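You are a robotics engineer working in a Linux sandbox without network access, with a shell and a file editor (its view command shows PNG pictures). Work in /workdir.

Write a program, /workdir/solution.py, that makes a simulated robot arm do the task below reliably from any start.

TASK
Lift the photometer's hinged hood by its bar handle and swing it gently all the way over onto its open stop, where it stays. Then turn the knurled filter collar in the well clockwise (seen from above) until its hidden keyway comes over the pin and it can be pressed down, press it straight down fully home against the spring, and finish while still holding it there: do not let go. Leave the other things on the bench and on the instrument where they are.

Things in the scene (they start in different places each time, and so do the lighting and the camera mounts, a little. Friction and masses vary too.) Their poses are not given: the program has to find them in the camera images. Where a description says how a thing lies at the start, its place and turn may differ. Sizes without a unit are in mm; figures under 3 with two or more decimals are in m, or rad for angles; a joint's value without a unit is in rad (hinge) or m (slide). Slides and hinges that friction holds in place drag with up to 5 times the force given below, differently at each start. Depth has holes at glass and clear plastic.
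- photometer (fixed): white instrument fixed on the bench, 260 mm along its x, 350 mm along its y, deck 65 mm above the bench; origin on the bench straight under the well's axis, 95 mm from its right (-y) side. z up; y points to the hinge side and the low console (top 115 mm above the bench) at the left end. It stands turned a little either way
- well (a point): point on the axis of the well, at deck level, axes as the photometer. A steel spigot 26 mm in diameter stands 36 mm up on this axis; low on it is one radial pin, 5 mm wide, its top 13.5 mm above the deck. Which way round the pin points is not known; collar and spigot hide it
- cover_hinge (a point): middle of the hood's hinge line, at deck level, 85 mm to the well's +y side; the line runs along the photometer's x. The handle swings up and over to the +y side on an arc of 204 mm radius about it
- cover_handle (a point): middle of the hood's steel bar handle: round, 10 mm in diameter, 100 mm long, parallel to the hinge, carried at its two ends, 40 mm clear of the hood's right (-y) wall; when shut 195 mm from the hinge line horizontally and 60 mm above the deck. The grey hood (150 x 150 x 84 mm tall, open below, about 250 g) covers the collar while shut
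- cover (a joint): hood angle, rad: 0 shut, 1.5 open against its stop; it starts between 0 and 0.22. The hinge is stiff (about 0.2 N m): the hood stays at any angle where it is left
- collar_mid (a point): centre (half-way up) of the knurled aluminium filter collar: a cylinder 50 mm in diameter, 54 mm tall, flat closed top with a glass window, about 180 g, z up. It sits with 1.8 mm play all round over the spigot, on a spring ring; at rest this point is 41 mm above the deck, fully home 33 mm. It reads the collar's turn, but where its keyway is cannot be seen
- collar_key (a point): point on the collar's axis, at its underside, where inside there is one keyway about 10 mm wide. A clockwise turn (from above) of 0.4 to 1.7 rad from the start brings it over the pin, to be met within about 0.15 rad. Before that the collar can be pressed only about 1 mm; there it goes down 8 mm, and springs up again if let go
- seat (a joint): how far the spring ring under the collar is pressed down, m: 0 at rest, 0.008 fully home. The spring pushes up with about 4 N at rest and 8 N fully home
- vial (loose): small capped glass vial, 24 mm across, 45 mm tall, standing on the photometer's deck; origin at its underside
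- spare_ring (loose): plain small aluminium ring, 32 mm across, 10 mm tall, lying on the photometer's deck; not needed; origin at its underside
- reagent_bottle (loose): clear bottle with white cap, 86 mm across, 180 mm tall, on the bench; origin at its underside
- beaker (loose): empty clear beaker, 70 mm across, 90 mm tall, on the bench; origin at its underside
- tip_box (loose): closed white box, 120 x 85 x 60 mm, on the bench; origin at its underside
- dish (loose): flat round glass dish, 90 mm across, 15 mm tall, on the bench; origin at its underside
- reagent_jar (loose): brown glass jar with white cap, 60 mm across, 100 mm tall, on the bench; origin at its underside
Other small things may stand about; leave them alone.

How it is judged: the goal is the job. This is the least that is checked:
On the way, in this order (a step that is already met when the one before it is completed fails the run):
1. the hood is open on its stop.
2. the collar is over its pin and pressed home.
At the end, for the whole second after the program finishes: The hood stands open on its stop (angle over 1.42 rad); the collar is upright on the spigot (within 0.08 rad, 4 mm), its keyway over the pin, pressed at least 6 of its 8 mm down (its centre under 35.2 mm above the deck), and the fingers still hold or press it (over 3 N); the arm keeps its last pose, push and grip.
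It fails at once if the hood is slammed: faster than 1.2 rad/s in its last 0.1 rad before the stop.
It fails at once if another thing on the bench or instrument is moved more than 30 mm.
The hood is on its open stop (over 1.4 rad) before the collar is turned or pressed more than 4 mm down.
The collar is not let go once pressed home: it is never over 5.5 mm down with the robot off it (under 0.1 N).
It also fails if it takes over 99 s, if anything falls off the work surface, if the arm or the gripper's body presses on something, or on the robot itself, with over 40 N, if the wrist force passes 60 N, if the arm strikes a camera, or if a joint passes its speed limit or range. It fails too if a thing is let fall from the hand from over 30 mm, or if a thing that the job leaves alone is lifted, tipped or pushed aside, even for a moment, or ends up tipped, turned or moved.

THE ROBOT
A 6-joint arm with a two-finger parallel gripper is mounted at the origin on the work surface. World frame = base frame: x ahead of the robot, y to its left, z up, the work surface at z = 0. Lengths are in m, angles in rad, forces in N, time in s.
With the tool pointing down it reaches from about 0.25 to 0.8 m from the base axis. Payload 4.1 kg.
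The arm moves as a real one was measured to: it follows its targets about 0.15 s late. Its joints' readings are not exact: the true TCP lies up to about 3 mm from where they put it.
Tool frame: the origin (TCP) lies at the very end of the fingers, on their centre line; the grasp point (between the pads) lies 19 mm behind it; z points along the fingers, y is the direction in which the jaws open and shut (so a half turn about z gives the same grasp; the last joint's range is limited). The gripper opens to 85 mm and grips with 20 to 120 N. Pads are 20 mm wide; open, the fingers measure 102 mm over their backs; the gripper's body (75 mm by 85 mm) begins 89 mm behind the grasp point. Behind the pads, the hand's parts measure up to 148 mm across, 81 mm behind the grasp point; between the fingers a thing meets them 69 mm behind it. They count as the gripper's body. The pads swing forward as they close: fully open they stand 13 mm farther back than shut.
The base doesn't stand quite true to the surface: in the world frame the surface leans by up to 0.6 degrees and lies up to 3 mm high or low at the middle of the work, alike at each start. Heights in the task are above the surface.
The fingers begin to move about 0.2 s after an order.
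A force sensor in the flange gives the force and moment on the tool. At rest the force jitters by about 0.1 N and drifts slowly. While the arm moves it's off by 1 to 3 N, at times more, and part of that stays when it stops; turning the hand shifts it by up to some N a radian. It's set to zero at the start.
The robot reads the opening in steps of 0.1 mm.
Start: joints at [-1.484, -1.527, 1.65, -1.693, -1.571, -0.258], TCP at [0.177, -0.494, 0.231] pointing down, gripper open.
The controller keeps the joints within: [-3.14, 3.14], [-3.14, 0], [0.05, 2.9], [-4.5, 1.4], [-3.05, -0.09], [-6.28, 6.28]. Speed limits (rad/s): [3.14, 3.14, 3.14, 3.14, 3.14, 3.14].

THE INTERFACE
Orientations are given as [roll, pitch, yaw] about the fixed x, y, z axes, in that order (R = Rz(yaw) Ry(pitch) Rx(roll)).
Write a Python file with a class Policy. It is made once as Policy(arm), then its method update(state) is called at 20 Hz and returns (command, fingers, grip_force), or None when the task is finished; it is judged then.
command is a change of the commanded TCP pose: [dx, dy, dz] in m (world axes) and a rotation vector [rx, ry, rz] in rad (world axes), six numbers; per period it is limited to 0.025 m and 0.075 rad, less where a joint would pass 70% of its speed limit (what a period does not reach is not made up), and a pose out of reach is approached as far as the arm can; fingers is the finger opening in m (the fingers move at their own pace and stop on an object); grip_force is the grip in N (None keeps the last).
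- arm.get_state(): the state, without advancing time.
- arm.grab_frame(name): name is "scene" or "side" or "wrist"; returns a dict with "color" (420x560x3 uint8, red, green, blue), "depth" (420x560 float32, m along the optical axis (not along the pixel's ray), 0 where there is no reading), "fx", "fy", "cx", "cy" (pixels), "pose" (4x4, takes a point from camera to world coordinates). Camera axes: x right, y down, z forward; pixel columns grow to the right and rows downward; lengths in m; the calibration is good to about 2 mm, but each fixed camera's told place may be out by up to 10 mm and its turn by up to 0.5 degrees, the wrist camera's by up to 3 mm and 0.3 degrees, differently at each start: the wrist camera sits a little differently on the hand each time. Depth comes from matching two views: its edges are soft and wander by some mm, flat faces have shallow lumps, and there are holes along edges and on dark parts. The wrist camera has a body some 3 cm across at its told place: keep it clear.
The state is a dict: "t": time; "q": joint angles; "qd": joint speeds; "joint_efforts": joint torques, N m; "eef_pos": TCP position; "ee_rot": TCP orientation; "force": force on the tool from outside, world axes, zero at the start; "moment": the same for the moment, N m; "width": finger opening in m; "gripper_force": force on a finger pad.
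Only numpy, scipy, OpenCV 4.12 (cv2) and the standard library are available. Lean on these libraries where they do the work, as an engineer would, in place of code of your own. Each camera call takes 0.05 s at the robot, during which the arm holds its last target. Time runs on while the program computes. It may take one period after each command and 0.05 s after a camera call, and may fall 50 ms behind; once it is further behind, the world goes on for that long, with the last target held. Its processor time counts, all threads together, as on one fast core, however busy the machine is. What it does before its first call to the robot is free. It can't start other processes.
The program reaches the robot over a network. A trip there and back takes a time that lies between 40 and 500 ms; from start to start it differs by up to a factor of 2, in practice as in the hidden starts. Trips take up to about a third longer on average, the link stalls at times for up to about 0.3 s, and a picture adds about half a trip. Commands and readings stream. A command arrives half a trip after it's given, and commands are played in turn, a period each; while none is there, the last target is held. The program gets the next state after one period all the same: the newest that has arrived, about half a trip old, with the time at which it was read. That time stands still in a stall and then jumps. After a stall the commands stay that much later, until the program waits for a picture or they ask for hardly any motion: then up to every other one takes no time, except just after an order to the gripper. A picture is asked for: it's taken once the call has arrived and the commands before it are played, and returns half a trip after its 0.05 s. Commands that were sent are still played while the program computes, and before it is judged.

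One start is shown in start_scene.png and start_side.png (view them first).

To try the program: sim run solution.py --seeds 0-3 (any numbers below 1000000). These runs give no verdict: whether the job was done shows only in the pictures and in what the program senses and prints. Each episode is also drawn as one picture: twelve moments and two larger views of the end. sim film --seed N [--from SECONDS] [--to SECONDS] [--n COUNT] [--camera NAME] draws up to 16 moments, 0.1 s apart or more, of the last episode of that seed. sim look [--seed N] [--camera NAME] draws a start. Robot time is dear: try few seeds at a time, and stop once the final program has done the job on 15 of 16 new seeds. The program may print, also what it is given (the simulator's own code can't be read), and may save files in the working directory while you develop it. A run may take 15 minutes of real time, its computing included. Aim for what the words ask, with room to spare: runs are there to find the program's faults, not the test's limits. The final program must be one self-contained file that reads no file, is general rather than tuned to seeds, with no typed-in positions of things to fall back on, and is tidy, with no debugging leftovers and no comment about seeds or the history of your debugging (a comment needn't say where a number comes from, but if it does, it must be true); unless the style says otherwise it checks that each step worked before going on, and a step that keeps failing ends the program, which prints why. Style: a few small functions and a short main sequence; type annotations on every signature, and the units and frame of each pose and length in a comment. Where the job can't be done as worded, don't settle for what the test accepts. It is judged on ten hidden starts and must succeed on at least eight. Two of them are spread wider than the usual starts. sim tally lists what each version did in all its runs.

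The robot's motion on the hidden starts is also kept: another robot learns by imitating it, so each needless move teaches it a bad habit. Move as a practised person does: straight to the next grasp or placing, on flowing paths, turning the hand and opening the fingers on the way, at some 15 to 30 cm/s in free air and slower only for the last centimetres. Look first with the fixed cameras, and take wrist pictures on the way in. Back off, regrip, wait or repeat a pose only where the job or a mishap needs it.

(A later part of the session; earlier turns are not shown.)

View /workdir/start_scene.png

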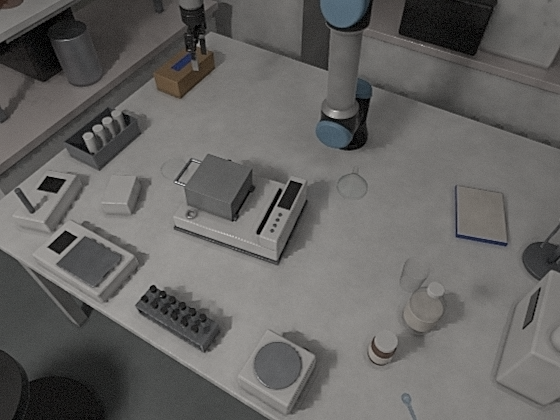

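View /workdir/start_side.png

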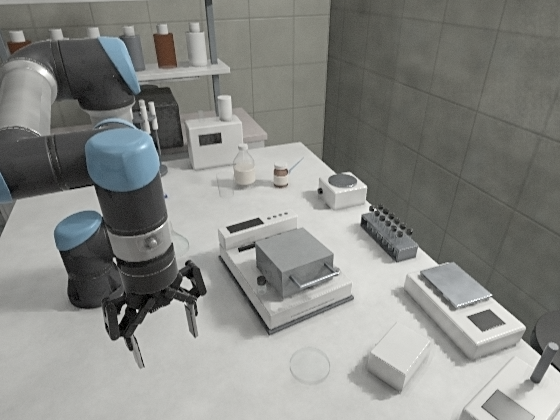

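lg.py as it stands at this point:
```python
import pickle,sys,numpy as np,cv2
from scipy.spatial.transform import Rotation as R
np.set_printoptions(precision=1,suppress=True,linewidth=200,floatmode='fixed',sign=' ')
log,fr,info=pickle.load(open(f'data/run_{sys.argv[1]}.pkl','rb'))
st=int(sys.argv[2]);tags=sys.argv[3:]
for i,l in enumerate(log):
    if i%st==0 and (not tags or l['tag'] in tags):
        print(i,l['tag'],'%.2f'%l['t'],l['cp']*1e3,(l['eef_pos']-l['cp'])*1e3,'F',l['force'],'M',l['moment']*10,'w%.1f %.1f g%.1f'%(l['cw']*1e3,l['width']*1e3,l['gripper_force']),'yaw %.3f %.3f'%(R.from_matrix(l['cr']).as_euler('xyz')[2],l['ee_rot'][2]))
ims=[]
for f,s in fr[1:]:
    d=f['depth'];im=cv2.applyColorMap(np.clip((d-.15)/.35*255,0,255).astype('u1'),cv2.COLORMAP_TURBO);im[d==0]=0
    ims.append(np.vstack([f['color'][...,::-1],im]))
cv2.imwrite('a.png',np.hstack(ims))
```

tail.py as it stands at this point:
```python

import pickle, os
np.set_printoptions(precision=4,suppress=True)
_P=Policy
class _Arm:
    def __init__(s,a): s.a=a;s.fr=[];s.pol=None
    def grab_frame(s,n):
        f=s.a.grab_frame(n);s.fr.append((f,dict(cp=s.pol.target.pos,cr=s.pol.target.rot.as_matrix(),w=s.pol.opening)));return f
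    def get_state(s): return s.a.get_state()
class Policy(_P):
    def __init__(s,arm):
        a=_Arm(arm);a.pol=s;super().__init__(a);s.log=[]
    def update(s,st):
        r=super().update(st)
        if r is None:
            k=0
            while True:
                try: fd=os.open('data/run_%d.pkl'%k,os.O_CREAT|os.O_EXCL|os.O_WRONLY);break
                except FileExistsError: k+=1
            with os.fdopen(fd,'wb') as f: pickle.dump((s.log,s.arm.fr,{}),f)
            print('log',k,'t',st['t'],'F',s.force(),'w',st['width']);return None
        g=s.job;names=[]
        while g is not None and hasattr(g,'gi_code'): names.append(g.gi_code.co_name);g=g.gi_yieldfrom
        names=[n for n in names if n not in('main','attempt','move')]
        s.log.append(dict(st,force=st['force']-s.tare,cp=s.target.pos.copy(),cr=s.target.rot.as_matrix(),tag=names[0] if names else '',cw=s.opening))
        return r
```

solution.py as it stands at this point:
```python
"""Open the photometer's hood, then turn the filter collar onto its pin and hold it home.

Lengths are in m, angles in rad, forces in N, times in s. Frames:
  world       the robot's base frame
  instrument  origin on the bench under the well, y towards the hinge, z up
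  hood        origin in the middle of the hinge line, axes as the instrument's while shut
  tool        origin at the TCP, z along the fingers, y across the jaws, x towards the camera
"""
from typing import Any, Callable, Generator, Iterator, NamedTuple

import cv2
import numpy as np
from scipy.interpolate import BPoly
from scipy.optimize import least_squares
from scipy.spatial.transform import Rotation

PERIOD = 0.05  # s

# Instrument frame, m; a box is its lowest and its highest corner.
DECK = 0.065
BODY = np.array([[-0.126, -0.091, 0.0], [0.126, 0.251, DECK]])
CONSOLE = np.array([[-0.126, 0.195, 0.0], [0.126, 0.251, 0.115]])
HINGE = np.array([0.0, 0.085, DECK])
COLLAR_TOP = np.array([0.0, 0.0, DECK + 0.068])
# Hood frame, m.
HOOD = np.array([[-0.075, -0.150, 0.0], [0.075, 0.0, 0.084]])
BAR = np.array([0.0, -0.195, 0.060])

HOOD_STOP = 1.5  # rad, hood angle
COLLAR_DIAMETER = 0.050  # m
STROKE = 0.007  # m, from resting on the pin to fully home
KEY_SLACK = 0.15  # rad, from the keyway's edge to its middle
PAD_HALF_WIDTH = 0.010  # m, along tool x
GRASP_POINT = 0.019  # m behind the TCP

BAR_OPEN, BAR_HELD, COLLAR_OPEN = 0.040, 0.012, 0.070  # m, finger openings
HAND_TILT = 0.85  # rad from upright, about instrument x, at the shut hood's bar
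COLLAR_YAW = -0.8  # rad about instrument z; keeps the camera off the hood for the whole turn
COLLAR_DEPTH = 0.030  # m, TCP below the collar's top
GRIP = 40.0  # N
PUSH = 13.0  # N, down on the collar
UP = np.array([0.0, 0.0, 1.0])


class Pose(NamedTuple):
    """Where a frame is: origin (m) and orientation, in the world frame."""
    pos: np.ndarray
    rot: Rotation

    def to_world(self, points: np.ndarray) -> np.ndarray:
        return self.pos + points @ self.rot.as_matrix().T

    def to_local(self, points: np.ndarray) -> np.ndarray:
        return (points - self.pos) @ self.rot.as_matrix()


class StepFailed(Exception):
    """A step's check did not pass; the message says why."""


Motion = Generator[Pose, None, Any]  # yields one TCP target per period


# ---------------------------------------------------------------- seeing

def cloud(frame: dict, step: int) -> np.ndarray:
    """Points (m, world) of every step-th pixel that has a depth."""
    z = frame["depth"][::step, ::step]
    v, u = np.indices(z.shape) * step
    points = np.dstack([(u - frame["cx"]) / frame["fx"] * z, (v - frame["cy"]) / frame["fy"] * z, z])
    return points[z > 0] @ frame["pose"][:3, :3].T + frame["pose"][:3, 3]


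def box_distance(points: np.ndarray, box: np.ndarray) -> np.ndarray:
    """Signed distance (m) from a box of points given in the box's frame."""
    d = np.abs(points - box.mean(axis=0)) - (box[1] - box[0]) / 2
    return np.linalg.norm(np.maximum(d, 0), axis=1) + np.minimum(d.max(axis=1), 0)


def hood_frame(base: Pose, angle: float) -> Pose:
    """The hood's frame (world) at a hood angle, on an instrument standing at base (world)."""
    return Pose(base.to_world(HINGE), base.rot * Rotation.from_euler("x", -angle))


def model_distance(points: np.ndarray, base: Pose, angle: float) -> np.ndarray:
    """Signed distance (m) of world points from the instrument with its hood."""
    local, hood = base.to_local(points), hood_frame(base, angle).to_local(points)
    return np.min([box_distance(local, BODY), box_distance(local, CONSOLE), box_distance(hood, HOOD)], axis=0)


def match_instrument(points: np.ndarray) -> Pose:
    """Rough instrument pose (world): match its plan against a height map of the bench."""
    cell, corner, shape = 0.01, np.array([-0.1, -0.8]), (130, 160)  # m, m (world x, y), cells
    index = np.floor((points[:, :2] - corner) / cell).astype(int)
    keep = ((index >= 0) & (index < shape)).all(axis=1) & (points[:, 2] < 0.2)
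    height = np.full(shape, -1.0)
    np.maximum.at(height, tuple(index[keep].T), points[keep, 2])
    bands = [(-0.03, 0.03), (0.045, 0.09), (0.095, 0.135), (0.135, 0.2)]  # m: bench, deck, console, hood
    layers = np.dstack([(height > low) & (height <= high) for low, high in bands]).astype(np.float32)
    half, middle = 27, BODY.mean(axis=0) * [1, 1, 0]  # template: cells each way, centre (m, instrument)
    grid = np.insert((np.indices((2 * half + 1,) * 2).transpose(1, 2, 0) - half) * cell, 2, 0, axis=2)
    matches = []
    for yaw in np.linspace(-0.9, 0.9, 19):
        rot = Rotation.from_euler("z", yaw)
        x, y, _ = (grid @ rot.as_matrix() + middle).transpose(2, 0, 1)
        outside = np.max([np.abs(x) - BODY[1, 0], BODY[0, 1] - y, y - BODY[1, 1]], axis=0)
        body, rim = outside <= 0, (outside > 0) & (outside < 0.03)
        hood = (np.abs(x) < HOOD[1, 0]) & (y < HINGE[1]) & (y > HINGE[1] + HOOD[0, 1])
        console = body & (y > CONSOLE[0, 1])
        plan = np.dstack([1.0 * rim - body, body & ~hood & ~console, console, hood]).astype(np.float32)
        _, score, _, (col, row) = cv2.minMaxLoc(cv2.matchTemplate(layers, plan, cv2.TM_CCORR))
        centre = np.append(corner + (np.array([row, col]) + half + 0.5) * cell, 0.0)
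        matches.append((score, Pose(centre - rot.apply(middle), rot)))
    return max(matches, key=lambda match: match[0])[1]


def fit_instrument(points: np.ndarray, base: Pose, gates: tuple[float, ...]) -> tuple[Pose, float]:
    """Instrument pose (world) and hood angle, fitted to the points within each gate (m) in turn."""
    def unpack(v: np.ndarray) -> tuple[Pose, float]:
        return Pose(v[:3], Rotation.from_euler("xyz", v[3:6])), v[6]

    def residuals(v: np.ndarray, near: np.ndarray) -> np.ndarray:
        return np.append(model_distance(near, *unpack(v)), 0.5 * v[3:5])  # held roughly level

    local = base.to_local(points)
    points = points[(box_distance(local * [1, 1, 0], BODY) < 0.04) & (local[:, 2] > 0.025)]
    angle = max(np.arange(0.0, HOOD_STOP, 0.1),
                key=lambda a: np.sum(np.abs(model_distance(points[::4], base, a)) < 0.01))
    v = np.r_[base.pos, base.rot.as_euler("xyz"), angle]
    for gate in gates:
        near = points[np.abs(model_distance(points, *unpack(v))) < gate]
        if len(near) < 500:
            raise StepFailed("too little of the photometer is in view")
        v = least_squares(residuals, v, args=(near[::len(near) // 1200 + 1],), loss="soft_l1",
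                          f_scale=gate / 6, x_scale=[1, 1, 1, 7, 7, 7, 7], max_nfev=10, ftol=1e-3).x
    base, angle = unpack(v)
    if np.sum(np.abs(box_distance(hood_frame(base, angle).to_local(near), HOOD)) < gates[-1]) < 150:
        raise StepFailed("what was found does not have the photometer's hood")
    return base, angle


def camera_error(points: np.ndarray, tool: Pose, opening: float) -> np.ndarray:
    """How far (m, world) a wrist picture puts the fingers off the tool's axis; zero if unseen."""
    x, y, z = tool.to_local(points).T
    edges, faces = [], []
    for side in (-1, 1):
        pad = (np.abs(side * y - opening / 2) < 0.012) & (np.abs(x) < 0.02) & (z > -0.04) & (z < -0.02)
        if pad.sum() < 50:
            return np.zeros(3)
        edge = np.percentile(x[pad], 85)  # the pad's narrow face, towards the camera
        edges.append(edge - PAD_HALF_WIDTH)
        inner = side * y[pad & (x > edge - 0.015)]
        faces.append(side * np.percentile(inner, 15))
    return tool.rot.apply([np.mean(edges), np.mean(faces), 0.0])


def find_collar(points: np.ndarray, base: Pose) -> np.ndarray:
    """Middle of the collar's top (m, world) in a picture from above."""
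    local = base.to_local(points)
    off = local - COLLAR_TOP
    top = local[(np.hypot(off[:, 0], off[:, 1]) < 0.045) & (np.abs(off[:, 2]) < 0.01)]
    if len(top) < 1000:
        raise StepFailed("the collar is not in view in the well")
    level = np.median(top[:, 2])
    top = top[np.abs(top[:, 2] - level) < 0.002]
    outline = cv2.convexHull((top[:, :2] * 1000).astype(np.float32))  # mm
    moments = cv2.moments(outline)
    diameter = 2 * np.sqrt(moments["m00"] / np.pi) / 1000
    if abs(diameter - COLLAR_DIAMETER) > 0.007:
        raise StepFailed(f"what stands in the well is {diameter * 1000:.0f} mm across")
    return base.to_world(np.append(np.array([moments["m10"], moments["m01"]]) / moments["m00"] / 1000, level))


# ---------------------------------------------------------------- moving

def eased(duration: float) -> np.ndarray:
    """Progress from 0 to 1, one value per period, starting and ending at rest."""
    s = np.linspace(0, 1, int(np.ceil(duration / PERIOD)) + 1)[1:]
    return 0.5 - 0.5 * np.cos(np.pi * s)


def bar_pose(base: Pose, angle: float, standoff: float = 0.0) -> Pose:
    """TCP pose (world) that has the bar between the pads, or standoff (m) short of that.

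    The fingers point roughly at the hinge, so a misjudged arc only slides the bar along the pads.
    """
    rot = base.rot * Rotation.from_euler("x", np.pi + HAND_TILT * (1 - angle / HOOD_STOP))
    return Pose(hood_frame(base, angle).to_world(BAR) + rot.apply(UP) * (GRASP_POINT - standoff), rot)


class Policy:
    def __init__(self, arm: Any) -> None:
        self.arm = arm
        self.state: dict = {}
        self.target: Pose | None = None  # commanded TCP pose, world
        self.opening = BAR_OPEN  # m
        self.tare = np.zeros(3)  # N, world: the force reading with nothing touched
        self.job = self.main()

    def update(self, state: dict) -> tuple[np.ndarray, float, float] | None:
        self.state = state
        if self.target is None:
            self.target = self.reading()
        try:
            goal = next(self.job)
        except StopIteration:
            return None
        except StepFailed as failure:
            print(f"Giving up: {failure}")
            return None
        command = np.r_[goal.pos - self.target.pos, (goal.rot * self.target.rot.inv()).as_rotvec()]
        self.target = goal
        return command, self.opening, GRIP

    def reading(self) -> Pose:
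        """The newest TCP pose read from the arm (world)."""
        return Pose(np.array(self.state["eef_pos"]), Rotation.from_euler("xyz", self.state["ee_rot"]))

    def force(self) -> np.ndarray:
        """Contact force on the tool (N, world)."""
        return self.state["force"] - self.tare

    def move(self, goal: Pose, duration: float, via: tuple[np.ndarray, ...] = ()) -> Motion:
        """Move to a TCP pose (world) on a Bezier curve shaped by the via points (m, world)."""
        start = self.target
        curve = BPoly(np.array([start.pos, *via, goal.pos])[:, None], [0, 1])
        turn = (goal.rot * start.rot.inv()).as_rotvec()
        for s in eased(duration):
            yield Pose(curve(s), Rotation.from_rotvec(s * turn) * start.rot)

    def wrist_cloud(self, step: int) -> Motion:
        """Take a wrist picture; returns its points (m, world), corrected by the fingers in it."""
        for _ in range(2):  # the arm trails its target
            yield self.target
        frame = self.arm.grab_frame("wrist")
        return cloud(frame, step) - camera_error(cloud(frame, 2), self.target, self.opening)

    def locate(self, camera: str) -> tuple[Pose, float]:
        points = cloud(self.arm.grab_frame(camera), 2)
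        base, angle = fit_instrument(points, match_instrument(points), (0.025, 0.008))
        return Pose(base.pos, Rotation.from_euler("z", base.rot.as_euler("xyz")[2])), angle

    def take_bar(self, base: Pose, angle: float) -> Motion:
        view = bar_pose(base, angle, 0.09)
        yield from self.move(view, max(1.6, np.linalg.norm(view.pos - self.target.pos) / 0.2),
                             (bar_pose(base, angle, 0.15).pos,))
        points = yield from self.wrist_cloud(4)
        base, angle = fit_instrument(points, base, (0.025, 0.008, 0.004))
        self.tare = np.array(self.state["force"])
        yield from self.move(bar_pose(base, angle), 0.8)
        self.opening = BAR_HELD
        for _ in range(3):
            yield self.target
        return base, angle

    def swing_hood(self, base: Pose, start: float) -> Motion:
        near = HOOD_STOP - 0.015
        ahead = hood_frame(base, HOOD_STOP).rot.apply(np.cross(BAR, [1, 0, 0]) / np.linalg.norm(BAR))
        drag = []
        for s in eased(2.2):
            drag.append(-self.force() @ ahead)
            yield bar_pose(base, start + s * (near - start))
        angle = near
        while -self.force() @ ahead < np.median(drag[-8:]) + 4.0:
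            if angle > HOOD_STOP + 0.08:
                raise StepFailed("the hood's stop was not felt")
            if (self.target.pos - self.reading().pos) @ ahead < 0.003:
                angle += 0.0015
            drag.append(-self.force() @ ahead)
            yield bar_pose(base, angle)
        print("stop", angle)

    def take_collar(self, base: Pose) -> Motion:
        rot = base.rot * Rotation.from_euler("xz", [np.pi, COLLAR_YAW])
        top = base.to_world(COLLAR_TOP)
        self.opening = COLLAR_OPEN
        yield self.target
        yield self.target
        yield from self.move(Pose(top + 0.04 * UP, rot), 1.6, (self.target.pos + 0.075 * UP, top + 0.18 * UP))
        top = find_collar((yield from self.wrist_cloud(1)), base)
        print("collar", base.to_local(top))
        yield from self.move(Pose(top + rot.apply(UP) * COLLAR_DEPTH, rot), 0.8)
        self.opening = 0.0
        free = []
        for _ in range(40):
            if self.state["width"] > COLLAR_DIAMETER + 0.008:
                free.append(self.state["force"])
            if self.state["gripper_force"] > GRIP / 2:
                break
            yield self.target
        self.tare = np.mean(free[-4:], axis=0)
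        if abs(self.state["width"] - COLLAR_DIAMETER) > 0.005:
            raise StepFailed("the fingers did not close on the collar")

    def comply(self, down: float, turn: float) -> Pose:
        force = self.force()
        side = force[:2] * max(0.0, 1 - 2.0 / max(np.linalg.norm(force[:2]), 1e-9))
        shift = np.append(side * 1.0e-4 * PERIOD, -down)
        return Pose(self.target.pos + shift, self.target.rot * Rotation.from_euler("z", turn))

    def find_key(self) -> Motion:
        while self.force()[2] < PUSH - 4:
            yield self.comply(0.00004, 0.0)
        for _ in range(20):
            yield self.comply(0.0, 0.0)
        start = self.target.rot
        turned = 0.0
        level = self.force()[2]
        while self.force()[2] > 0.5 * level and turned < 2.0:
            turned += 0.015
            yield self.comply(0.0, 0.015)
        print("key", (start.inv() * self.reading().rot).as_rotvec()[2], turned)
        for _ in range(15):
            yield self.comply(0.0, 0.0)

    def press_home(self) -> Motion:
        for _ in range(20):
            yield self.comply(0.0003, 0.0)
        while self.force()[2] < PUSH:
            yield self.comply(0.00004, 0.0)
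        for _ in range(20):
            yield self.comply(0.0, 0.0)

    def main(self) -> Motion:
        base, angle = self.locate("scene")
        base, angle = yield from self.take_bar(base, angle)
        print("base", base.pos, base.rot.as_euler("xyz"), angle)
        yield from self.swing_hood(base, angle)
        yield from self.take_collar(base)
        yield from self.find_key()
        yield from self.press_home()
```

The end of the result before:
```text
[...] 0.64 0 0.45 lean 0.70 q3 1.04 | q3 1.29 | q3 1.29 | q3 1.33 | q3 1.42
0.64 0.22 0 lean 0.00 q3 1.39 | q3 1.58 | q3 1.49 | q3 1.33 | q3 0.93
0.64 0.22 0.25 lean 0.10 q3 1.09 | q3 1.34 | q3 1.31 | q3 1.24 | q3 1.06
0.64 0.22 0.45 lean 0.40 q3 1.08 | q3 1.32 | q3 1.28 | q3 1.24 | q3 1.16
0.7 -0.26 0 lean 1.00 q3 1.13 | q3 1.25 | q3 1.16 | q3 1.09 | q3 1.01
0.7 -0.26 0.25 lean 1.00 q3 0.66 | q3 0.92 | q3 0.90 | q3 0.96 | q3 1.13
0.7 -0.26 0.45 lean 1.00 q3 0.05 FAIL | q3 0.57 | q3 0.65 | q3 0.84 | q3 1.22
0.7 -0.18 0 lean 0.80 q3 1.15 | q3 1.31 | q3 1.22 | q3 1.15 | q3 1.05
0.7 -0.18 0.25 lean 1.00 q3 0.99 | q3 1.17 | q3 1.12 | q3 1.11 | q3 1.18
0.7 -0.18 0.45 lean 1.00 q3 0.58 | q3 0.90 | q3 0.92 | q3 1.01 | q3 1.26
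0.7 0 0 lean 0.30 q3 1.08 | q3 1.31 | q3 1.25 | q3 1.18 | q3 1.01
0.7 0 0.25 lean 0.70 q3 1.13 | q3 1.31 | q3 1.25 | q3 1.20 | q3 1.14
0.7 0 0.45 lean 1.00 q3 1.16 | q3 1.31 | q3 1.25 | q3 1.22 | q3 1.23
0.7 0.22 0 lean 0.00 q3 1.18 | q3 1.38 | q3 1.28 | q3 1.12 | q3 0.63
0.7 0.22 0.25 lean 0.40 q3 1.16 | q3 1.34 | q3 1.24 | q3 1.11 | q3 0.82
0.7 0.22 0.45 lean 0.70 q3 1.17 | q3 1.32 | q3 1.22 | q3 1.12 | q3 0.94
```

```bash
cd /workdir; python3 - <<'E'
s=open('solution.py').read()
head,rest=s.split("# ---------------------------------------------------------------- moving")
a=head.index("HOOD_STOP = 1.5");b=head.index("class Pose")
head=head[:a]+'''HOOD_STOP = 1.5  # rad, hood angle
COLLAR_DIAMETER = 0.050  # m
STROKE = 0.0075  # m, from resting on the pin to fully home
KEY_SLACK = 0.15  # rad, from where the collar drops to the keyway's middle
MAX_TURN = 2.1  # rad

# Tool frame, m.
PAD_HALF_WIDTH = 0.010  # along x
GRASP_POINT = 0.019  # behind the TCP
WRIST = 0.31  # behind the TCP
REACH = 0.76  # m, farthest the wrist should get from the base axis

BAR_OPEN, BAR_HELD, COLLAR_OPEN = 0.036, 0.011, 0.070  # m, finger openings; the held bar can slide
BAR_VIEW = 0.09  # m short of the bar, along the fingers: where the wrist picture is taken
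COLLAR_VIEW = 0.04  # m, TCP above the collar's top for the wrist picture
COLLAR_DEPTH = 0.03  # m, TCP below the collar's top in the grip
COLLAR_YAW = -0.8  # rad about instrument z; keeps the camera off the hood for the whole turn
GRIP = 40.0  # N
PUSH = 13.0  # N, down on the collar
DROPPED = 6.0  # N; under this, only the spring is carrying the collar
MAX_FORCE = 45.0  # N
TRIES = 3
UP = np.array([0.0, 0.0, 1.0])


'''+head[b:]
head=head.replace("Callable, Generator, Iterator, NamedTuple","Callable, Generator, NamedTuple")
rest='''# ---------------------------------------------------------------- moving

def eased(duration: float) -> np.ndarray:
    """Progress from 0 to 1, one value per period, starting and ending at rest."""
    s = np.linspace(0, 1, int(np.ceil(duration / PERIOD)) + 1)[1:]
    return 0.5 - 0.5 * np.cos(np.pi * s)


def bar_pose(base: Pose, angle: float, lean: float, standoff: float = 0.0) -> Pose:
    """TCP pose (world) that has the bar between the pads, or is standoff (m) short of that.

    The fingers point roughly at the hinge, so a misjudged arc only slides the bar along the pads.
    A lean from 0 to 1 brings the wrist nearer to the robot. At the stop the hand is upright.
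    """
    tilt, sideways = np.array([0.8 - 0.3 * lean, 0.5 * lean]) * (1 - angle / HOOD_STOP)
    rot = base.rot * Rotation.from_euler("XY", [np.pi + tilt, sideways])
    return Pose(hood_frame(base, angle).to_world(BAR) + rot.apply(UP) * (GRASP_POINT - standoff), rot)


def least_lean(base: Pose, angle: float) -> float:
    """The least lean that keeps the wrist in reach on the way to the bar."""
    return next((lean for lean in np.arange(0.0, 1.0, 0.1)
                 if np.linalg.norm(bar_pose(base, angle, lean, BAR_VIEW + WRIST).pos[:2]) < REACH), 1.0)


class Policy:
    """Plays the steps of main(), one TCP target per period."""

    def __init__(self, arm: Any) -> None:
        self.arm = arm
        self.state: dict = {}
        self.target: Pose | None = None  # commanded TCP pose, world
        self.opening = BAR_OPEN  # m, commanded
        self.tare = np.zeros(3)  # N, world: the force reading with nothing touched
        self.job = self.main()

    def update(self, state: dict) -> tuple[np.ndarray, float, float] | None:
        self.state = state
        if self.target is None:
            self.target = self.reading()
        try:
            if np.linalg.norm(self.force()) > MAX_FORCE:
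                raise StepFailed("the hand is pushing too hard on something")
            goal = next(self.job)
        except StopIteration:
            return None
        except StepFailed as failure:
            print(f"Giving up: {failure}.")
            return None
        command = np.r_[goal.pos - self.target.pos, (goal.rot * self.target.rot.inv()).as_rotvec()]
        self.target = goal
        return command, self.opening, GRIP

    def reading(self) -> Pose:
        """The newest TCP pose read from the arm (world); about half a second behind the target."""
        return Pose(np.array(self.state["eef_pos"]), Rotation.from_euler("xyz", self.state["ee_rot"]))

    def force(self) -> np.ndarray:
        """Contact force on the tool (N, world)."""
        return self.state["force"] - self.tare

    def hold(self, periods: int) -> Motion:
        """Keep the present target."""
        for _ in range(periods):
            yield self.target

    def move(self, goal: Pose, duration: float, via: tuple[np.ndarray, ...] = ()) -> Motion:
        """Move to a TCP pose (world) on a Bezier curve shaped by the via points (m, world)."""
        start = self.target
        curve = BPoly(np.array([start.pos, *via, goal.pos])[:, None], [0, 1])
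        turn = (goal.rot * start.rot.inv()).as_rotvec()
        for s in eased(duration):
            yield Pose(curve(s), Rotation.from_rotvec(s * turn) * start.rot)

    def wrist_cloud(self, step: int) -> Motion:
        """Take a wrist picture; returns its points (m, world), corrected by the fingers in it."""
        yield from self.hold(1)
        frame = self.arm.grab_frame("wrist")
        self.state = self.arm.get_state()
        if np.linalg.norm(self.reading().pos - self.target.pos) > 0.01:
            yield from self.hold(15)
            if np.linalg.norm(self.reading().pos - self.target.pos) > 0.003:
                self.target = self.reading()  # the arm fell short: go on from where it is
        else:
            return cloud(frame, step) - camera_error(cloud(frame, 2), self.target, self.opening)
        return cloud(frame, step)

    def back_off(self, opening: float) -> Motion:
        """Open the fingers (m) and draw them back along their own axis."""
        self.opening = opening
        yield from self.hold(6)
        yield from self.move(Pose(self.target.to_world(-(COLLAR_VIEW + COLLAR_DEPTH) * UP), self.target.rot), 0.8)

    def attempt(self, step: Callable[[], Motion], recover: Callable[[], Motion]) -> Motion:
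        """Run a step until its checks pass, TRIES times at most; returns the step's result."""
        for _ in range(TRIES - 1):
            try:
                return (yield from step())
            except StepFailed as failure:
                print(f"Trying again: {failure}.")
                yield from recover()
        return (yield from step())

    # ------------------------------------------------------------ the hood

    def locate(self) -> tuple[Pose, float]:
        """Instrument pose (world) and hood angle from the first fixed camera that shows them."""
        for camera in ("scene", "side"):
            points = cloud(self.arm.grab_frame(camera), 2)
            try:
                base, angle = fit_instrument(points, match_instrument(points), (0.025, 0.008))
                return Pose(base.pos, Rotation.from_euler("z", base.rot.as_euler("xyz")[2])), angle
            except StepFailed as failure:
                print(f"In the {camera} camera, {failure}.")
        raise StepFailed("no fixed camera shows the photometer")

    def open_hood(self) -> Motion:
        """Take the bar and swing the hood onto its stop; returns the instrument's pose (world)."""
        base, angle = self.locate()
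        lean = least_lean(base, angle)
        view = bar_pose(base, angle, lean, BAR_VIEW)
        duration = max(1.7, np.linalg.norm(view.pos - self.target.pos) / 0.2)
        yield from self.move(view, duration, (bar_pose(base, angle, lean, BAR_VIEW + 0.06).pos,))
        base, angle = fit_instrument((yield from self.wrist_cloud(4)), base, (0.025, 0.008, 0.004))
        yield from self.move(bar_pose(base, angle, lean), 0.75)
        self.opening = BAR_HELD
        yield from self.hold(2)
        yield from self.swing(base, angle, lean)
        return base

    def swing(self, base: Pose, start: float, lean: float) -> Motion:
        """Carry the bar along its arc, slowing to a creep that ends when the stop is felt."""
        creep, near = 0.025 * PERIOD, HOOD_STOP - 0.005  # rad per period, rad
        progress = eased(2.1)
        run_in = creep * np.arange(1, len(progress) + 1)
        angles = np.r_[start + progress * (near - start - run_in[-1]) + run_in,
                       np.arange(near + creep, HOOD_STOP + 0.07, creep)]
        ahead = hood_frame(base, HOOD_STOP).rot.apply(np.cross(BAR, [1, 0, 0]) / np.linalg.norm(BAR))
        stop = bar_pose(base, HOOD_STOP, lean).pos
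        drag = []  # N, against the bar's way at the stop
        for angle in angles:
            drag.append(-self.force() @ ahead)
            arrived = np.linalg.norm(self.reading().pos - stop) < 0.015
            if arrived and drag[-1] > np.median(drag[-16:]) + 3.5:
                return
            if np.linalg.norm(self.force()) > 30.0:
                raise StepFailed("the hood jammed short of its stop")
            yield bar_pose(base, angle, lean)
        raise StepFailed("the hood's stop was not felt")

    # ------------------------------------------------------------ the collar

    def over_to_collar(self, base: Pose) -> Motion:
        """Let go of the bar and arch over to above the well."""
        top = base.to_world(COLLAR_TOP)
        view = Pose(top + COLLAR_VIEW * UP, base.rot * Rotation.from_euler("xz", [np.pi, COLLAR_YAW]))
        self.opening = COLLAR_OPEN
        yield from self.hold(2)
        yield from self.move(view, 1.5, (self.target.pos + 0.075 * UP, top + 0.18 * UP))

    def take_collar(self, base: Pose) -> Motion:
        """Grip the collar from above, on its axis."""
        top = find_collar((yield from self.wrist_cloud(1)), base)
        yield from self.move(Pose(top + self.target.rot.apply(UP) * COLLAR_DEPTH, self.target.rot), 0.7)
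        self.opening = 0.0
        untouched = [self.state["force"]]
        for _ in range(40):
            if self.state["width"] > COLLAR_DIAMETER + 0.008:
                untouched.append(self.state["force"])
            elif self.state["gripper_force"] > GRIP / 2:
                break
            yield self.target
        self.tare = np.mean(untouched[-4:], axis=0)
        self.check_grip()

    def check_grip(self) -> None:
        if abs(self.state["width"] - COLLAR_DIAMETER) > 0.006 or self.state["gripper_force"] < GRIP / 2:
            raise StepFailed("the fingers are not holding the collar")

    def comply(self, turn: float = 0.0, down: float | None = None) -> Pose:
        """Next TCP target (world): turned clockwise (rad) and giving way to the spigot sideways.

        It is lowered by down (m) or, without that, by what brings the push towards PUSH.
        """
        force = self.force()
        side = np.linalg.norm(force[:2])
        give = 1.5e-4 * PERIOD * force[:2] * (1 - 3.0 / max(side, 3.0))
        if down is None:
            down = 0.7e-4 * PERIOD * (PUSH - force[2])
        return Pose(self.target.pos + np.append(give, -down), self.target.rot * Rotation.from_euler("z", turn))

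    def find_keyway(self, gripped: Rotation) -> Motion:
        """Turn clockwise while pushing the collar on the pin, until the push falls away.

        Returns the TCP's height on the pin (m, world) and the turn still due (rad).
        """
        def turned(rot: Rotation) -> float:
            return (gripped.inv() * rot).as_rotvec()[2]

        start, on_pin = turned(self.target.rot), []
        preload = max(0.0, PUSH - self.force()[2]) * 1.2e-4  # m
        for tick in range(400):
            push, seen, ordered = self.force()[2], turned(self.reading().rot), turned(self.target.rot)
            if push > DROPPED + 2.0:
                on_pin.append(self.reading().pos[2])
            elif push < DROPPED and len(on_pin) > 2:
                return float(np.median(on_pin[-20:])), seen + KEY_SLACK - ordered
            if seen > MAX_TURN:
                break
            room = (seen + 0.2 if on_pin else start + 0.2) - ordered  # rad the target may still lead by
            down = preload / 5 if tick < 5 else None if tick > 15 else 0.0
            yield self.comply(np.clip(room, 0.0, 0.35 * PERIOD), down)
        raise StepFailed("the keyway was not found")

    def press_home(self, pin_height: float, turn: float) -> Motion:
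        """Finish the turn (rad) and press the collar down from the TCP height (m, world) on the pin."""
        home, steady = self.target.pos[2] - STROKE, 0
        for _ in range(160):
            push, lead = self.force()[2], self.reading().pos[2] - self.target.pos[2]
            step = np.clip(turn, -0.015, 0.015)
            turn -= step
            if self.target.pos[2] > home and push < PUSH:
                yield self.comply(step, np.clip(0.004 - lead, 0.0, 0.007 * PERIOD))
                continue
            home = np.inf
            steady = steady + 1 if abs(push - PUSH) < 3.0 else 0
            if steady >= 6:
                break
            yield self.comply(step, None if lead < 0.002 or push > PUSH else 0.0)
        self.check_grip()
        depth = pin_height - self.reading().pos[2]
        if steady < 6 or depth < STROKE - 0.0015:
            raise StepFailed(f"the collar went only {depth * 1000:.1f} mm down under {push:.0f} N")
        print(f"Holding the collar home, {depth * 1000:.1f} mm below where it met the pin, with {push:.0f} N.")

    def seat_collar(self, gripped: Rotation) -> Motion:
        """Seat the collar, which was gripped with the given tool orientation (world)."""
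        pin_height, turn = yield from self.find_keyway(gripped)
        yield from self.press_home(pin_height, turn)

    def main(self) -> Motion:
        base = yield from self.attempt(self.open_hood, lambda: self.back_off(BAR_OPEN))
        yield from self.over_to_collar(base)
        yield from self.attempt(lambda: self.take_collar(base), lambda: self.back_off(COLLAR_OPEN))
        gripped = self.target.rot
        yield from self.attempt(lambda: self.seat_collar(gripped), lambda: self.hold(1))
'''
open('solution.py','w').write(head+rest)
t=open('tail.py').read()
t=t.replace("names=[n for n in names if n not in('main','attempt','move')]","names=[n for n in names if n not in('main','attempt','move','hold','seat_collar')][::-1]")
t+='''
_fi,_fc,_ce,_ll=fit_instrument,find_collar,camera_error,least_lean
def fit_instrument(*a):
    b,an=_fi(*a);print('fit',b.pos,b.rot.as_euler('xyz'),round(an,3));return b,an
def find_collar(p,b):
    r=_fc(p,b);print('collar',(b.to_local(r)-COLLAR_TOP)*1e3);return r
def camera_error(p,t,o):
    r=_ce(p,t,o);print('camerr',t.rot.inv().apply(r)*1e3);return r
def least_lean(*a):
    r=_ll(*a);print('lean',r);return r
'''
open('tail.py','w').write(t)
E
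cat > pl.py <<'E'
import pickle,sys,numpy as np,cv2
from scipy.spatial.transform import Rotation as R
rows=[]
for k in sys.argv[1:]:
    log=pickle.load(open(f'data/run_{k}.pkl','rb'))[0]
    im=np.full((250,1700,3),255,'u1');X=np.arange(len(log))*4+10
    def pl(y,c): cv2.polylines(im,[np.c_[X,np.clip(160-np.array(y)*6,-5,260)].astype('i4')],False,c,1,cv2.LINE_AA)
    for f in(-10,0,6,13,20): cv2.line(im,(0,160-f*6),(1700,160-f*6),(210,210,210))
    F=np.array([l['force'] for l in log])
    for j,c in enumerate([(0,0,255),(0,160,0),(255,0,0)]): pl(F[:,j],c)
    z=np.array([l['eef_pos'][2] for l in log]);pl((z-z[-1])*1e3-12,(0,0,0))
    pl([np.unwrap([l['ee_rot'][2] for l in log])[i]*5 for i in range(len(log))],(200,0,200))
    P=np.array([l['eef_pos'] for l in log]);t=np.array([l['t'] for l in log]);pl(np.r_[0,np.linalg.norm(np.diff(P,axis=0),axis=1)/np.maximum(np.diff(t),.02)]*60,(0,190,255))
    for i,l in enumerate(log):
        if i==0 or l['tag']!=log[i-1]['tag']:
            cv2.line(im,(X[i],0),(X[i],250),(150,150,150));cv2.putText(im,'%s %.1f'%(l['tag'][:5],l['t']),(X[i],12+12*(i%3)),0,.4,(0,0,0))
    cv2.putText(im,k,(1650,20),0,.6,(0,0,0));cv2.line(im,(0,249),(1700,249),(0,0,0));rows.append(im)
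cv2.imwrite('a.png',np.vstack(rows))
E
cat solution.py tail.py > dev.py; sim run dev.py --seeds 4-7; python3 pl.py 2 3 4 5
```

View /workdir/a.png

```text
seed 4: ran (17.65 s, 0.13 s of it while the program computed)
  peaks (forces smoothed over 0.04 s; joint_speed as a share of its limit): {'wrist_N': 18.82, 'joint_speed': 0.19}
  printed:
    fit [ 0.6226 -0.1598  0.0079] [-0.0033  0.0074 -0.2022] 0.151
    lean 0.0
    camerr [ 1.0569 -0.1271  0.    ]
    fit [ 0.6291 -0.1553  0.0025] [-0.0043  0.0036 -0.1915] 0.147
    camerr [ 0.5065 -0.0819  0.    ]
    collar [ 4.8085 -1.5455  0.3596]
    Holding the collar home, 7.3 mm below where it met the pin, with 15 N.
    log 3 t 16.1417 F [-1.7151  2.5209 14.7444] w 0.047553000000000005
seed 5: ran (19.54 s, 0.13 s of it while the program computed)
  peaks (forces smoothed over 0.04 s; joint_speed as a share of its limit): {'wrist_N': 28.63, 'joint_speed': 0.28}
  printed:
    fit [0.449  0.1092 0.0078] [ 0.0029  0.0004 -0.1069] 0.095
    lean 0.0
    camerr [ 2.2434  0.1829 -0.    ]
    fit [0.4446 0.1165 0.0013] [-0.0034  0.0053 -0.0983] 0.095
    camerr [1.8629 0.5998 0.    ]
    collar [ 3.6102 -1.5243  1.4421]
    Holding the collar home, 7.2 mm below where it met the pin, with 13 N.
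    log 4 t 17.8583 F [ 2.0766 -0.1578 12.9289] w 0.047553000000000005
seed 6: ran (20.0 s, 0.12 s of it while the program computed)
  peaks (forces smoothed over 0.04 s; joint_speed as a share of its limit): {'wrist_N': 26.27, 'joint_speed': 0.24}
  printed:
    fit [ 0.4881 -0.0172  0.0076] [-0.0042  0.0054 -0.0444] 0.051
    lean 0.0
    camerr [-0.4904  0.3744 -0.    ]
    fit [ 0.4781 -0.0152  0.0037] [ 0.      0.0043 -0.0501] 0.067
    camerr [-0.6537  0.7363  0.    ]
    collar [ 2.8009 -0.3535  1.7749]
    Holding the collar home, 7.2 mm below where it met the pin, with 13 N.
    log 5 t 18.2917 F [ 1.3522 -2.046  12.8506] w 0.047422000000000006
seed 7: ran (17.52 s, 0.12 s of it while the program computed)
  peaks (forces smoothed over 0.04 s; joint_speed as a share of its limit): {'wrist_N': 21.15, 'joint_speed': 0.23}
  printed:
    fit [0.5493 0.0375 0.0016] [ 0.0044  0.0059 -0.1436] 0.051
    lean 0.0
    camerr [ 0.1022 -1.0614 -0.    ]
    fit [0.5561 0.0319 0.0023] [-0.0044  0.0036 -0.1226] 0.058
    camerr [-0.4305 -0.864  -0.    ]
    collar [ 4.1063 -0.1101  2.0309]
    Holding the collar home, 7.3 mm below where it met the pin, with 15 N.
    log 2 t 15.95 F [-1.1247 -0.963  15.0894] w 0.047422000000000006
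seed 4 drawn, picture: /workdir/pics/film_12_4.png
seed 5 drawn, picture: /workdir/pics/film_12_5.png
seed 6 drawn, picture: /workdir/pics/film_12_6.png
seed 7 drawn, picture: /workdir/pics/film_12_7.png
4 run
```

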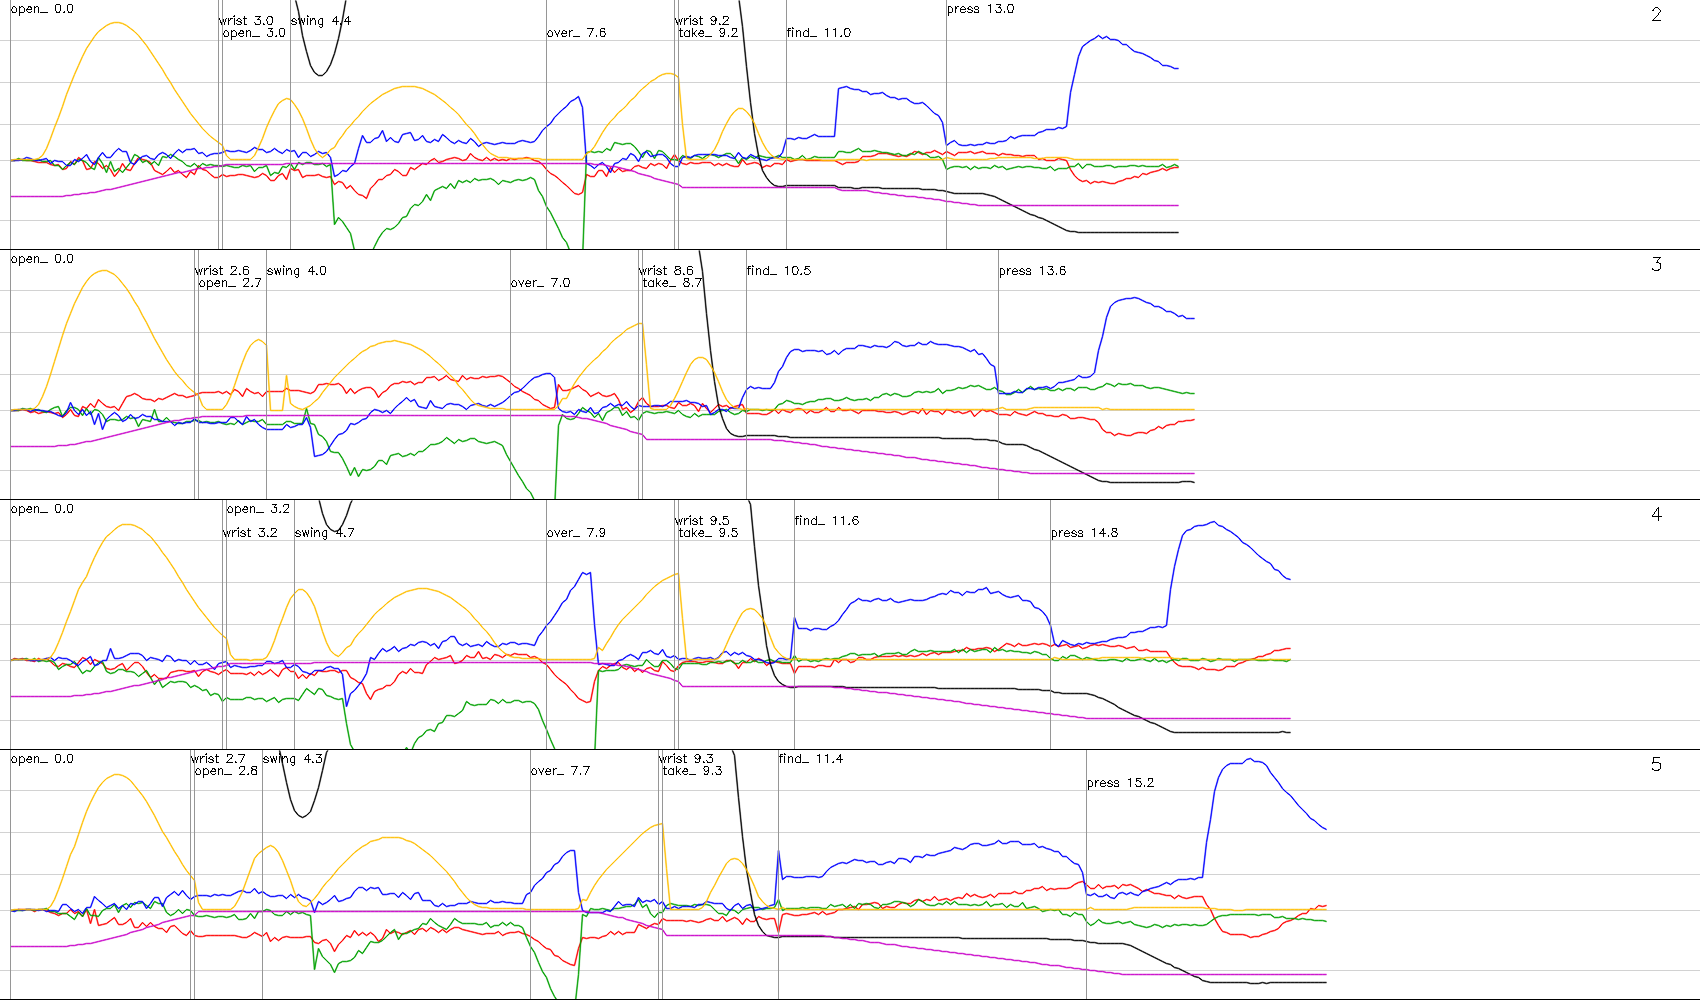

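```bash
cd /workdir; cat > st.py <<'E'
import pickle,sys,numpy as np
from scipy.spatial.transform import Rotation as R
np.set_printoptions(precision=1,suppress=True)
for k in sys.argv[1:]:
    log=pickle.load(open(f'data/run_{k}.pkl','rb'))[0]
    T=np.array([l['tag'] for l in log]);F=np.array([l['force'] for l in log]);g=np.array([l['gripper_force'] for l in log]);P=np.array([l['eef_pos'] for l in log]);C=np.array([l['cp'] for l in log])
    sw=np.where(T=='swing')[0];f0=F[sw[0]:sw[0]+4].mean(0);N=np.linalg.norm(F-f0,axis=1)
    ov=np.where(T=='over_to_collar')[0];fk=np.where(T=='find_keyway')[0];ph=np.where(T=='press_home')[0]
    on=fk[F[fk,2]>8][-20:];pin=np.median(P[on,2]);y=np.unwrap([l['ee_rot'][2] for l in log])
    print(k,'swingF %.0f stopF %.0f creepticks %d'%(N[sw[:46]].max(),N[ov].max(),len(sw)-42),'| push lo/hi %.1f %.1f drop %.1f'%(np.percentile(F[fk[len(fk)//2:],2],30),F[fk,2].max(),F[ph[:8],2].min()),
      'turn %.2f +%.2f'%(y[fk[0]]-y[ph[0]],y[ph[0]]-y[-1]),'| pressF %.0f end %.1f cmd-pin %.1f depth %.1f side %.1f Mz %.2f'%(F[ph,2].max(),F[-1,2],(C[-1,2]-pin)*1e3,(P[-1,2]-pin)*1e3,np.linalg.norm(F[fk[0]:,:2],axis=1).max(),np.ptp([l['moment'][2] for l in log[fk[0]:]])),'q3min %.2f t %.1f'%(min(l['q'][2] for l in log),log[-1]['t']))
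E
python3 st.py 2 3 4 5; python3 lg.py 4 2 swing | cut -c1-140
```

```bash
cd /workdir; sim film --seed 5 --from 4 --to 12.5 --n 16 --camera side
```

```text
2 swingF 17 stopF 19 creepticks 22 | push lo/hi 9.4 12.2 drop 2.4 turn 0.45 +0.15 | pressF 21 end 15.2 cmd-pin -8.4 depth -7.3 side 4.2 Mz 0.10 q3min 1.33 t 15.9
3 swingF 9 stopF 19 creepticks 19 | push lo/hi 10.4 11.4 drop 2.7 turn 0.98 +0.15 | pressF 19 end 15.3 cmd-pin -8.8 depth -7.3 side 6.1 Mz 0.05 q3min 0.94 t 16.1
4 swingF 16 stopF 27 creepticks 21 | push lo/hi 10.4 12.1 drop 2.3 turn 0.89 +0.15 | pressF 23 end 13.4 cmd-pin -8.1 depth -7.2 side 3.1 Mz 0.12 q3min 1.55 t 17.8
5 swingF 11 stopF 21 creepticks 25 | push lo/hi 9.8 11.5 drop 2.0 turn 1.14 +0.15 | pressF 25 end 13.4 cmd-pin -8.0 depth -7.2 side 4.8 Mz 0.13 q3min 1.49 t 18.2
72 swing 4.78 [ 436.5   27.6  132.8] [ -1.6 -35.2  34.1] F [-3.1 -6.7 -1.2] M [-13.7   1.3   2.2] w11.0 36.0 g0.0 yaw -0.098 -0.103
74 swing 4.88 [ 436.7   29.4  137.2] [ -1.2 -23.9  15.8] F [-3.1 -4.7 -2.0] M [-13.7   1.4   2.6] w11.0 36.0 g0.0 yaw -0.098 -0.101
76 swing 4.98 [ 437.1   32.6  144.2] [ -1.1 -16.1  -2.5] F [-2.5 -5.7 -1.7] M [-13.6   1.3   2.5] w11.0 36.0 g0.0 yaw -0.098 -0.099
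78 swing 5.08 [ 437.6   37.3  153.3] [ -1.4 -14.0 -18.6] F [-1.9 -4.8 -1.8] M [-13.4   1.3   2.5] w11.0 36.0 g0.0 yaw -0.098 -0.098
80 swing 5.17 [ 438.3   43.8  164.2] [ -2.0 -18.0 -32.0] F [-1.8 -6.1 -1.0] M [-13.6   1.2   2.4] w11.0 36.0 g0.0 yaw -0.098 -0.098
82 swing 5.28 [ 439.2   52.3  176.4] [ -2.8 -25.4 -44.5] F [-2.0 -6.6 -1.4] M [-14.0   1.3   2.4] w11.0 28.8 g0.0 yaw -0.098 -0.098
84 swing 5.38 [ 440.3   62.9  189.1] [ -3.8 -34.7 -54.7] F [ -1.7 -10.6  -7.7] M [-37.2   2.3   1.2] w11.0 12.6 g4.3 yaw -0.098 -0.098
86 swing 5.48 [ 441.6   75.6  201.9] [ -4.9 -45.8 -62.8] F [ -3.3 -15.3  -5.1] M [-38.3   4.9   3.5] w11.0 11.1 g4.1 yaw -0.098 -0.098
88 swing 5.58 [ 443.2   90.3  214.1] [ -6.0 -57.5 -68.3] F [ -3.9 -17.5  -3.3] M [-41.3   7.5   5.2] w11.0 11.1 g4.7 yaw -0.098 -0.098
90 swing 5.68 [ 444.8  106.7  225.0] [ -7.1 -68.7 -69.1] F [ -6.6 -21.8   0.4] M [-45.4  11.9   7.9] w11.0 11.1 g5.6 yaw -0.098 -0.098
92 swing 5.78 [ 446.6  124.4  234.2] [ -8.0 -79.4 -67.2] F [ -4.9 -19.2   1.0] M [-41.5   8.4   5.4] w11.0 11.1 g4.9 yaw -0.098 -0.098
94 swing 5.88 [ 448.5  142.7  241.4] [ -8.7 -88.8 -62.3] F [ -4.3 -18.5   1.4] M [-38.9   6.2   3.7] w11.0 11.1 g4.6 yaw -0.098 -0.098
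96 swing 5.98 [ 450.3  161.1  246.5] [ -9.3 -96.0 -54.8] F [ -3.7 -17.4   2.3] M [-36.3   4.2   2.6] w11.0 11.1 g4.2 yaw -0.098 -0.098
98 swing 6.08 [ 452.1  178.8  249.7] [  -9.7 -100.5  -45.4] F [ -1.9 -15.7   1.9] M [-33.6   2.2   1.6] w11.0 11.1 g3.9 yaw -0.098 -0.098
100 swing 6.18 [ 453.7  195.2  251.0] [  -9.7 -101.9  -35.0] F [ -1.5 -15.6   2.5] M [-30.9   0.6   1.2] w11.0 11.1 g3.5 yaw -0.098 -0.098
102 swing 6.28 [ 455.1  210.0  251.0] [  -9.5 -100.0  -24.6] F [ -2.0 -13.0   2.9] M [-28.3  -0.7   0.6] w11.0 11.1 g3.3 yaw -0.098 -0.098
104 swing 6.38 [ 456.4  222.5  250.0] [ -9.1 -96.4 -15.6] F [ -0.7 -11.8   2.9] M [-26.0  -2.1   0.3] w11.0 11.0 g3.0 yaw -0.098 -0.098
106 swing 6.48 [ 457.4  232.6  248.7] [ -8.1 -86.8  -6.7] F [  0.4 -11.9   2.7] M [-23.6  -3.4  -0.0] w11.0 11.0 g2.8 yaw -0.098 -0.098
108 swing 6.58 [ 458.1  240.1  247.3] [ -7.0 -76.2  -0.5] F [  0.2 -10.4   3.2] M [-21.7  -3.5   0.5] w11.0 11.0 g2.6 yaw -0.098 -0.098
110 swing 6.67 [ 458.6  244.8  246.2] [ -5.9 -65.0   3.2] F [ 0.7 -9.3  3.8] M [-19.8  -4.0   0.4] w11.0 11.0 g2.5 yaw -0.098 -0.098
112 swing 6.78 [ 458.7  246.7  245.8] [ -4.3 -49.4   5.0] F [-0.5 -8.8  2.7] M [-18.3  -4.6   0.6] w11.0 11.0 g2.3 yaw -0.098 -0.098
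114 swing 6.88 [ 458.8  247.1  245.7] [ -3.1 -36.8   5.1] F [ 0.7 -6.9  2.7] M [-16.8  -4.5   0.8] w11.0 11.0 g2.2 yaw -0.098 -0.098
116 swing 6.98 [ 458.8  247.6  245.6] [ -1.9 -24.1   4.3] F [ 0.4 -7.6  2.4] M [-15.7  -5.3   1.1] w11.0 11.0 g2.2 yaw -0.098 -0.098
118 swing 7.08 [ 458.9  248.1  245.4] [ -1.0 -15.1   3.1] F [ 0.3 -7.4  2.3] M [-15.0  -5.9   1.1] w11.0 11.0 g2.1 yaw -0.098 -0.098
120 swing 7.18 [ 458.9  248.6  245.3] [-0.4 -8.6  2.0] F [ 0.1 -6.5  2.6] M [-14.3  -6.3   1.4] w11.0 11.0 g2.1 yaw -0.098 -0.098
122 swing 7.28 [ 459.0  249.0  245.2] [-0.0 -5.0  1.3] F [ 0.8 -7.2  2.2] M [-14.2  -6.7   1.4] w11.0 11.0 g2.0 yaw -0.098 -0.098
124 swing 7.38 [ 459.0  249.5  245.1] [ 0.1 -3.6  1.0] F [ 0.9 -7.1  2.6] M [-13.9  -5.7   1.3] w11.0 11.0 g2.0 yaw -0.098 -0.098
126 swing 7.48 [ 459.1  250.0  245.0] [ 0.1 -3.3  1.0] F [ 1.0 -6.8  2.9] M [-14.0  -6.3   1.2] w11.0 11.0 g2.0 yaw -0.098 -0.099
128 swing 7.58 [ 459.1  250.4  244.8] [ 0.2 -3.2  1.0] F [ 0.8 -7.1  2.7] M [-14.0  -6.2   1.3] w11.0 11.0 g2.0 yaw -0.098 -0.099
130 swing 7.68 [ 459.1  250.9  244.7] [ 0.2 -3.2  1.0] F [ 0.5 -7.0  2.5] M [-14.0  -6.1   1.5] w11.0 11.0 g2.0 yaw -0.098 -0.099
132 swing 7.78 [ 459.2  251.4  244.6] [ 0.2 -3.2  1.0] F [ 0.3 -8.2  3.8] M [-17.6  -5.0   1.4] w11.0 11.0 g2.6 yaw -0.098 -0.099
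```

```text
picture: /workdir/pics/part_0_5.png
```

View /workdir/pics/part_0_5.png

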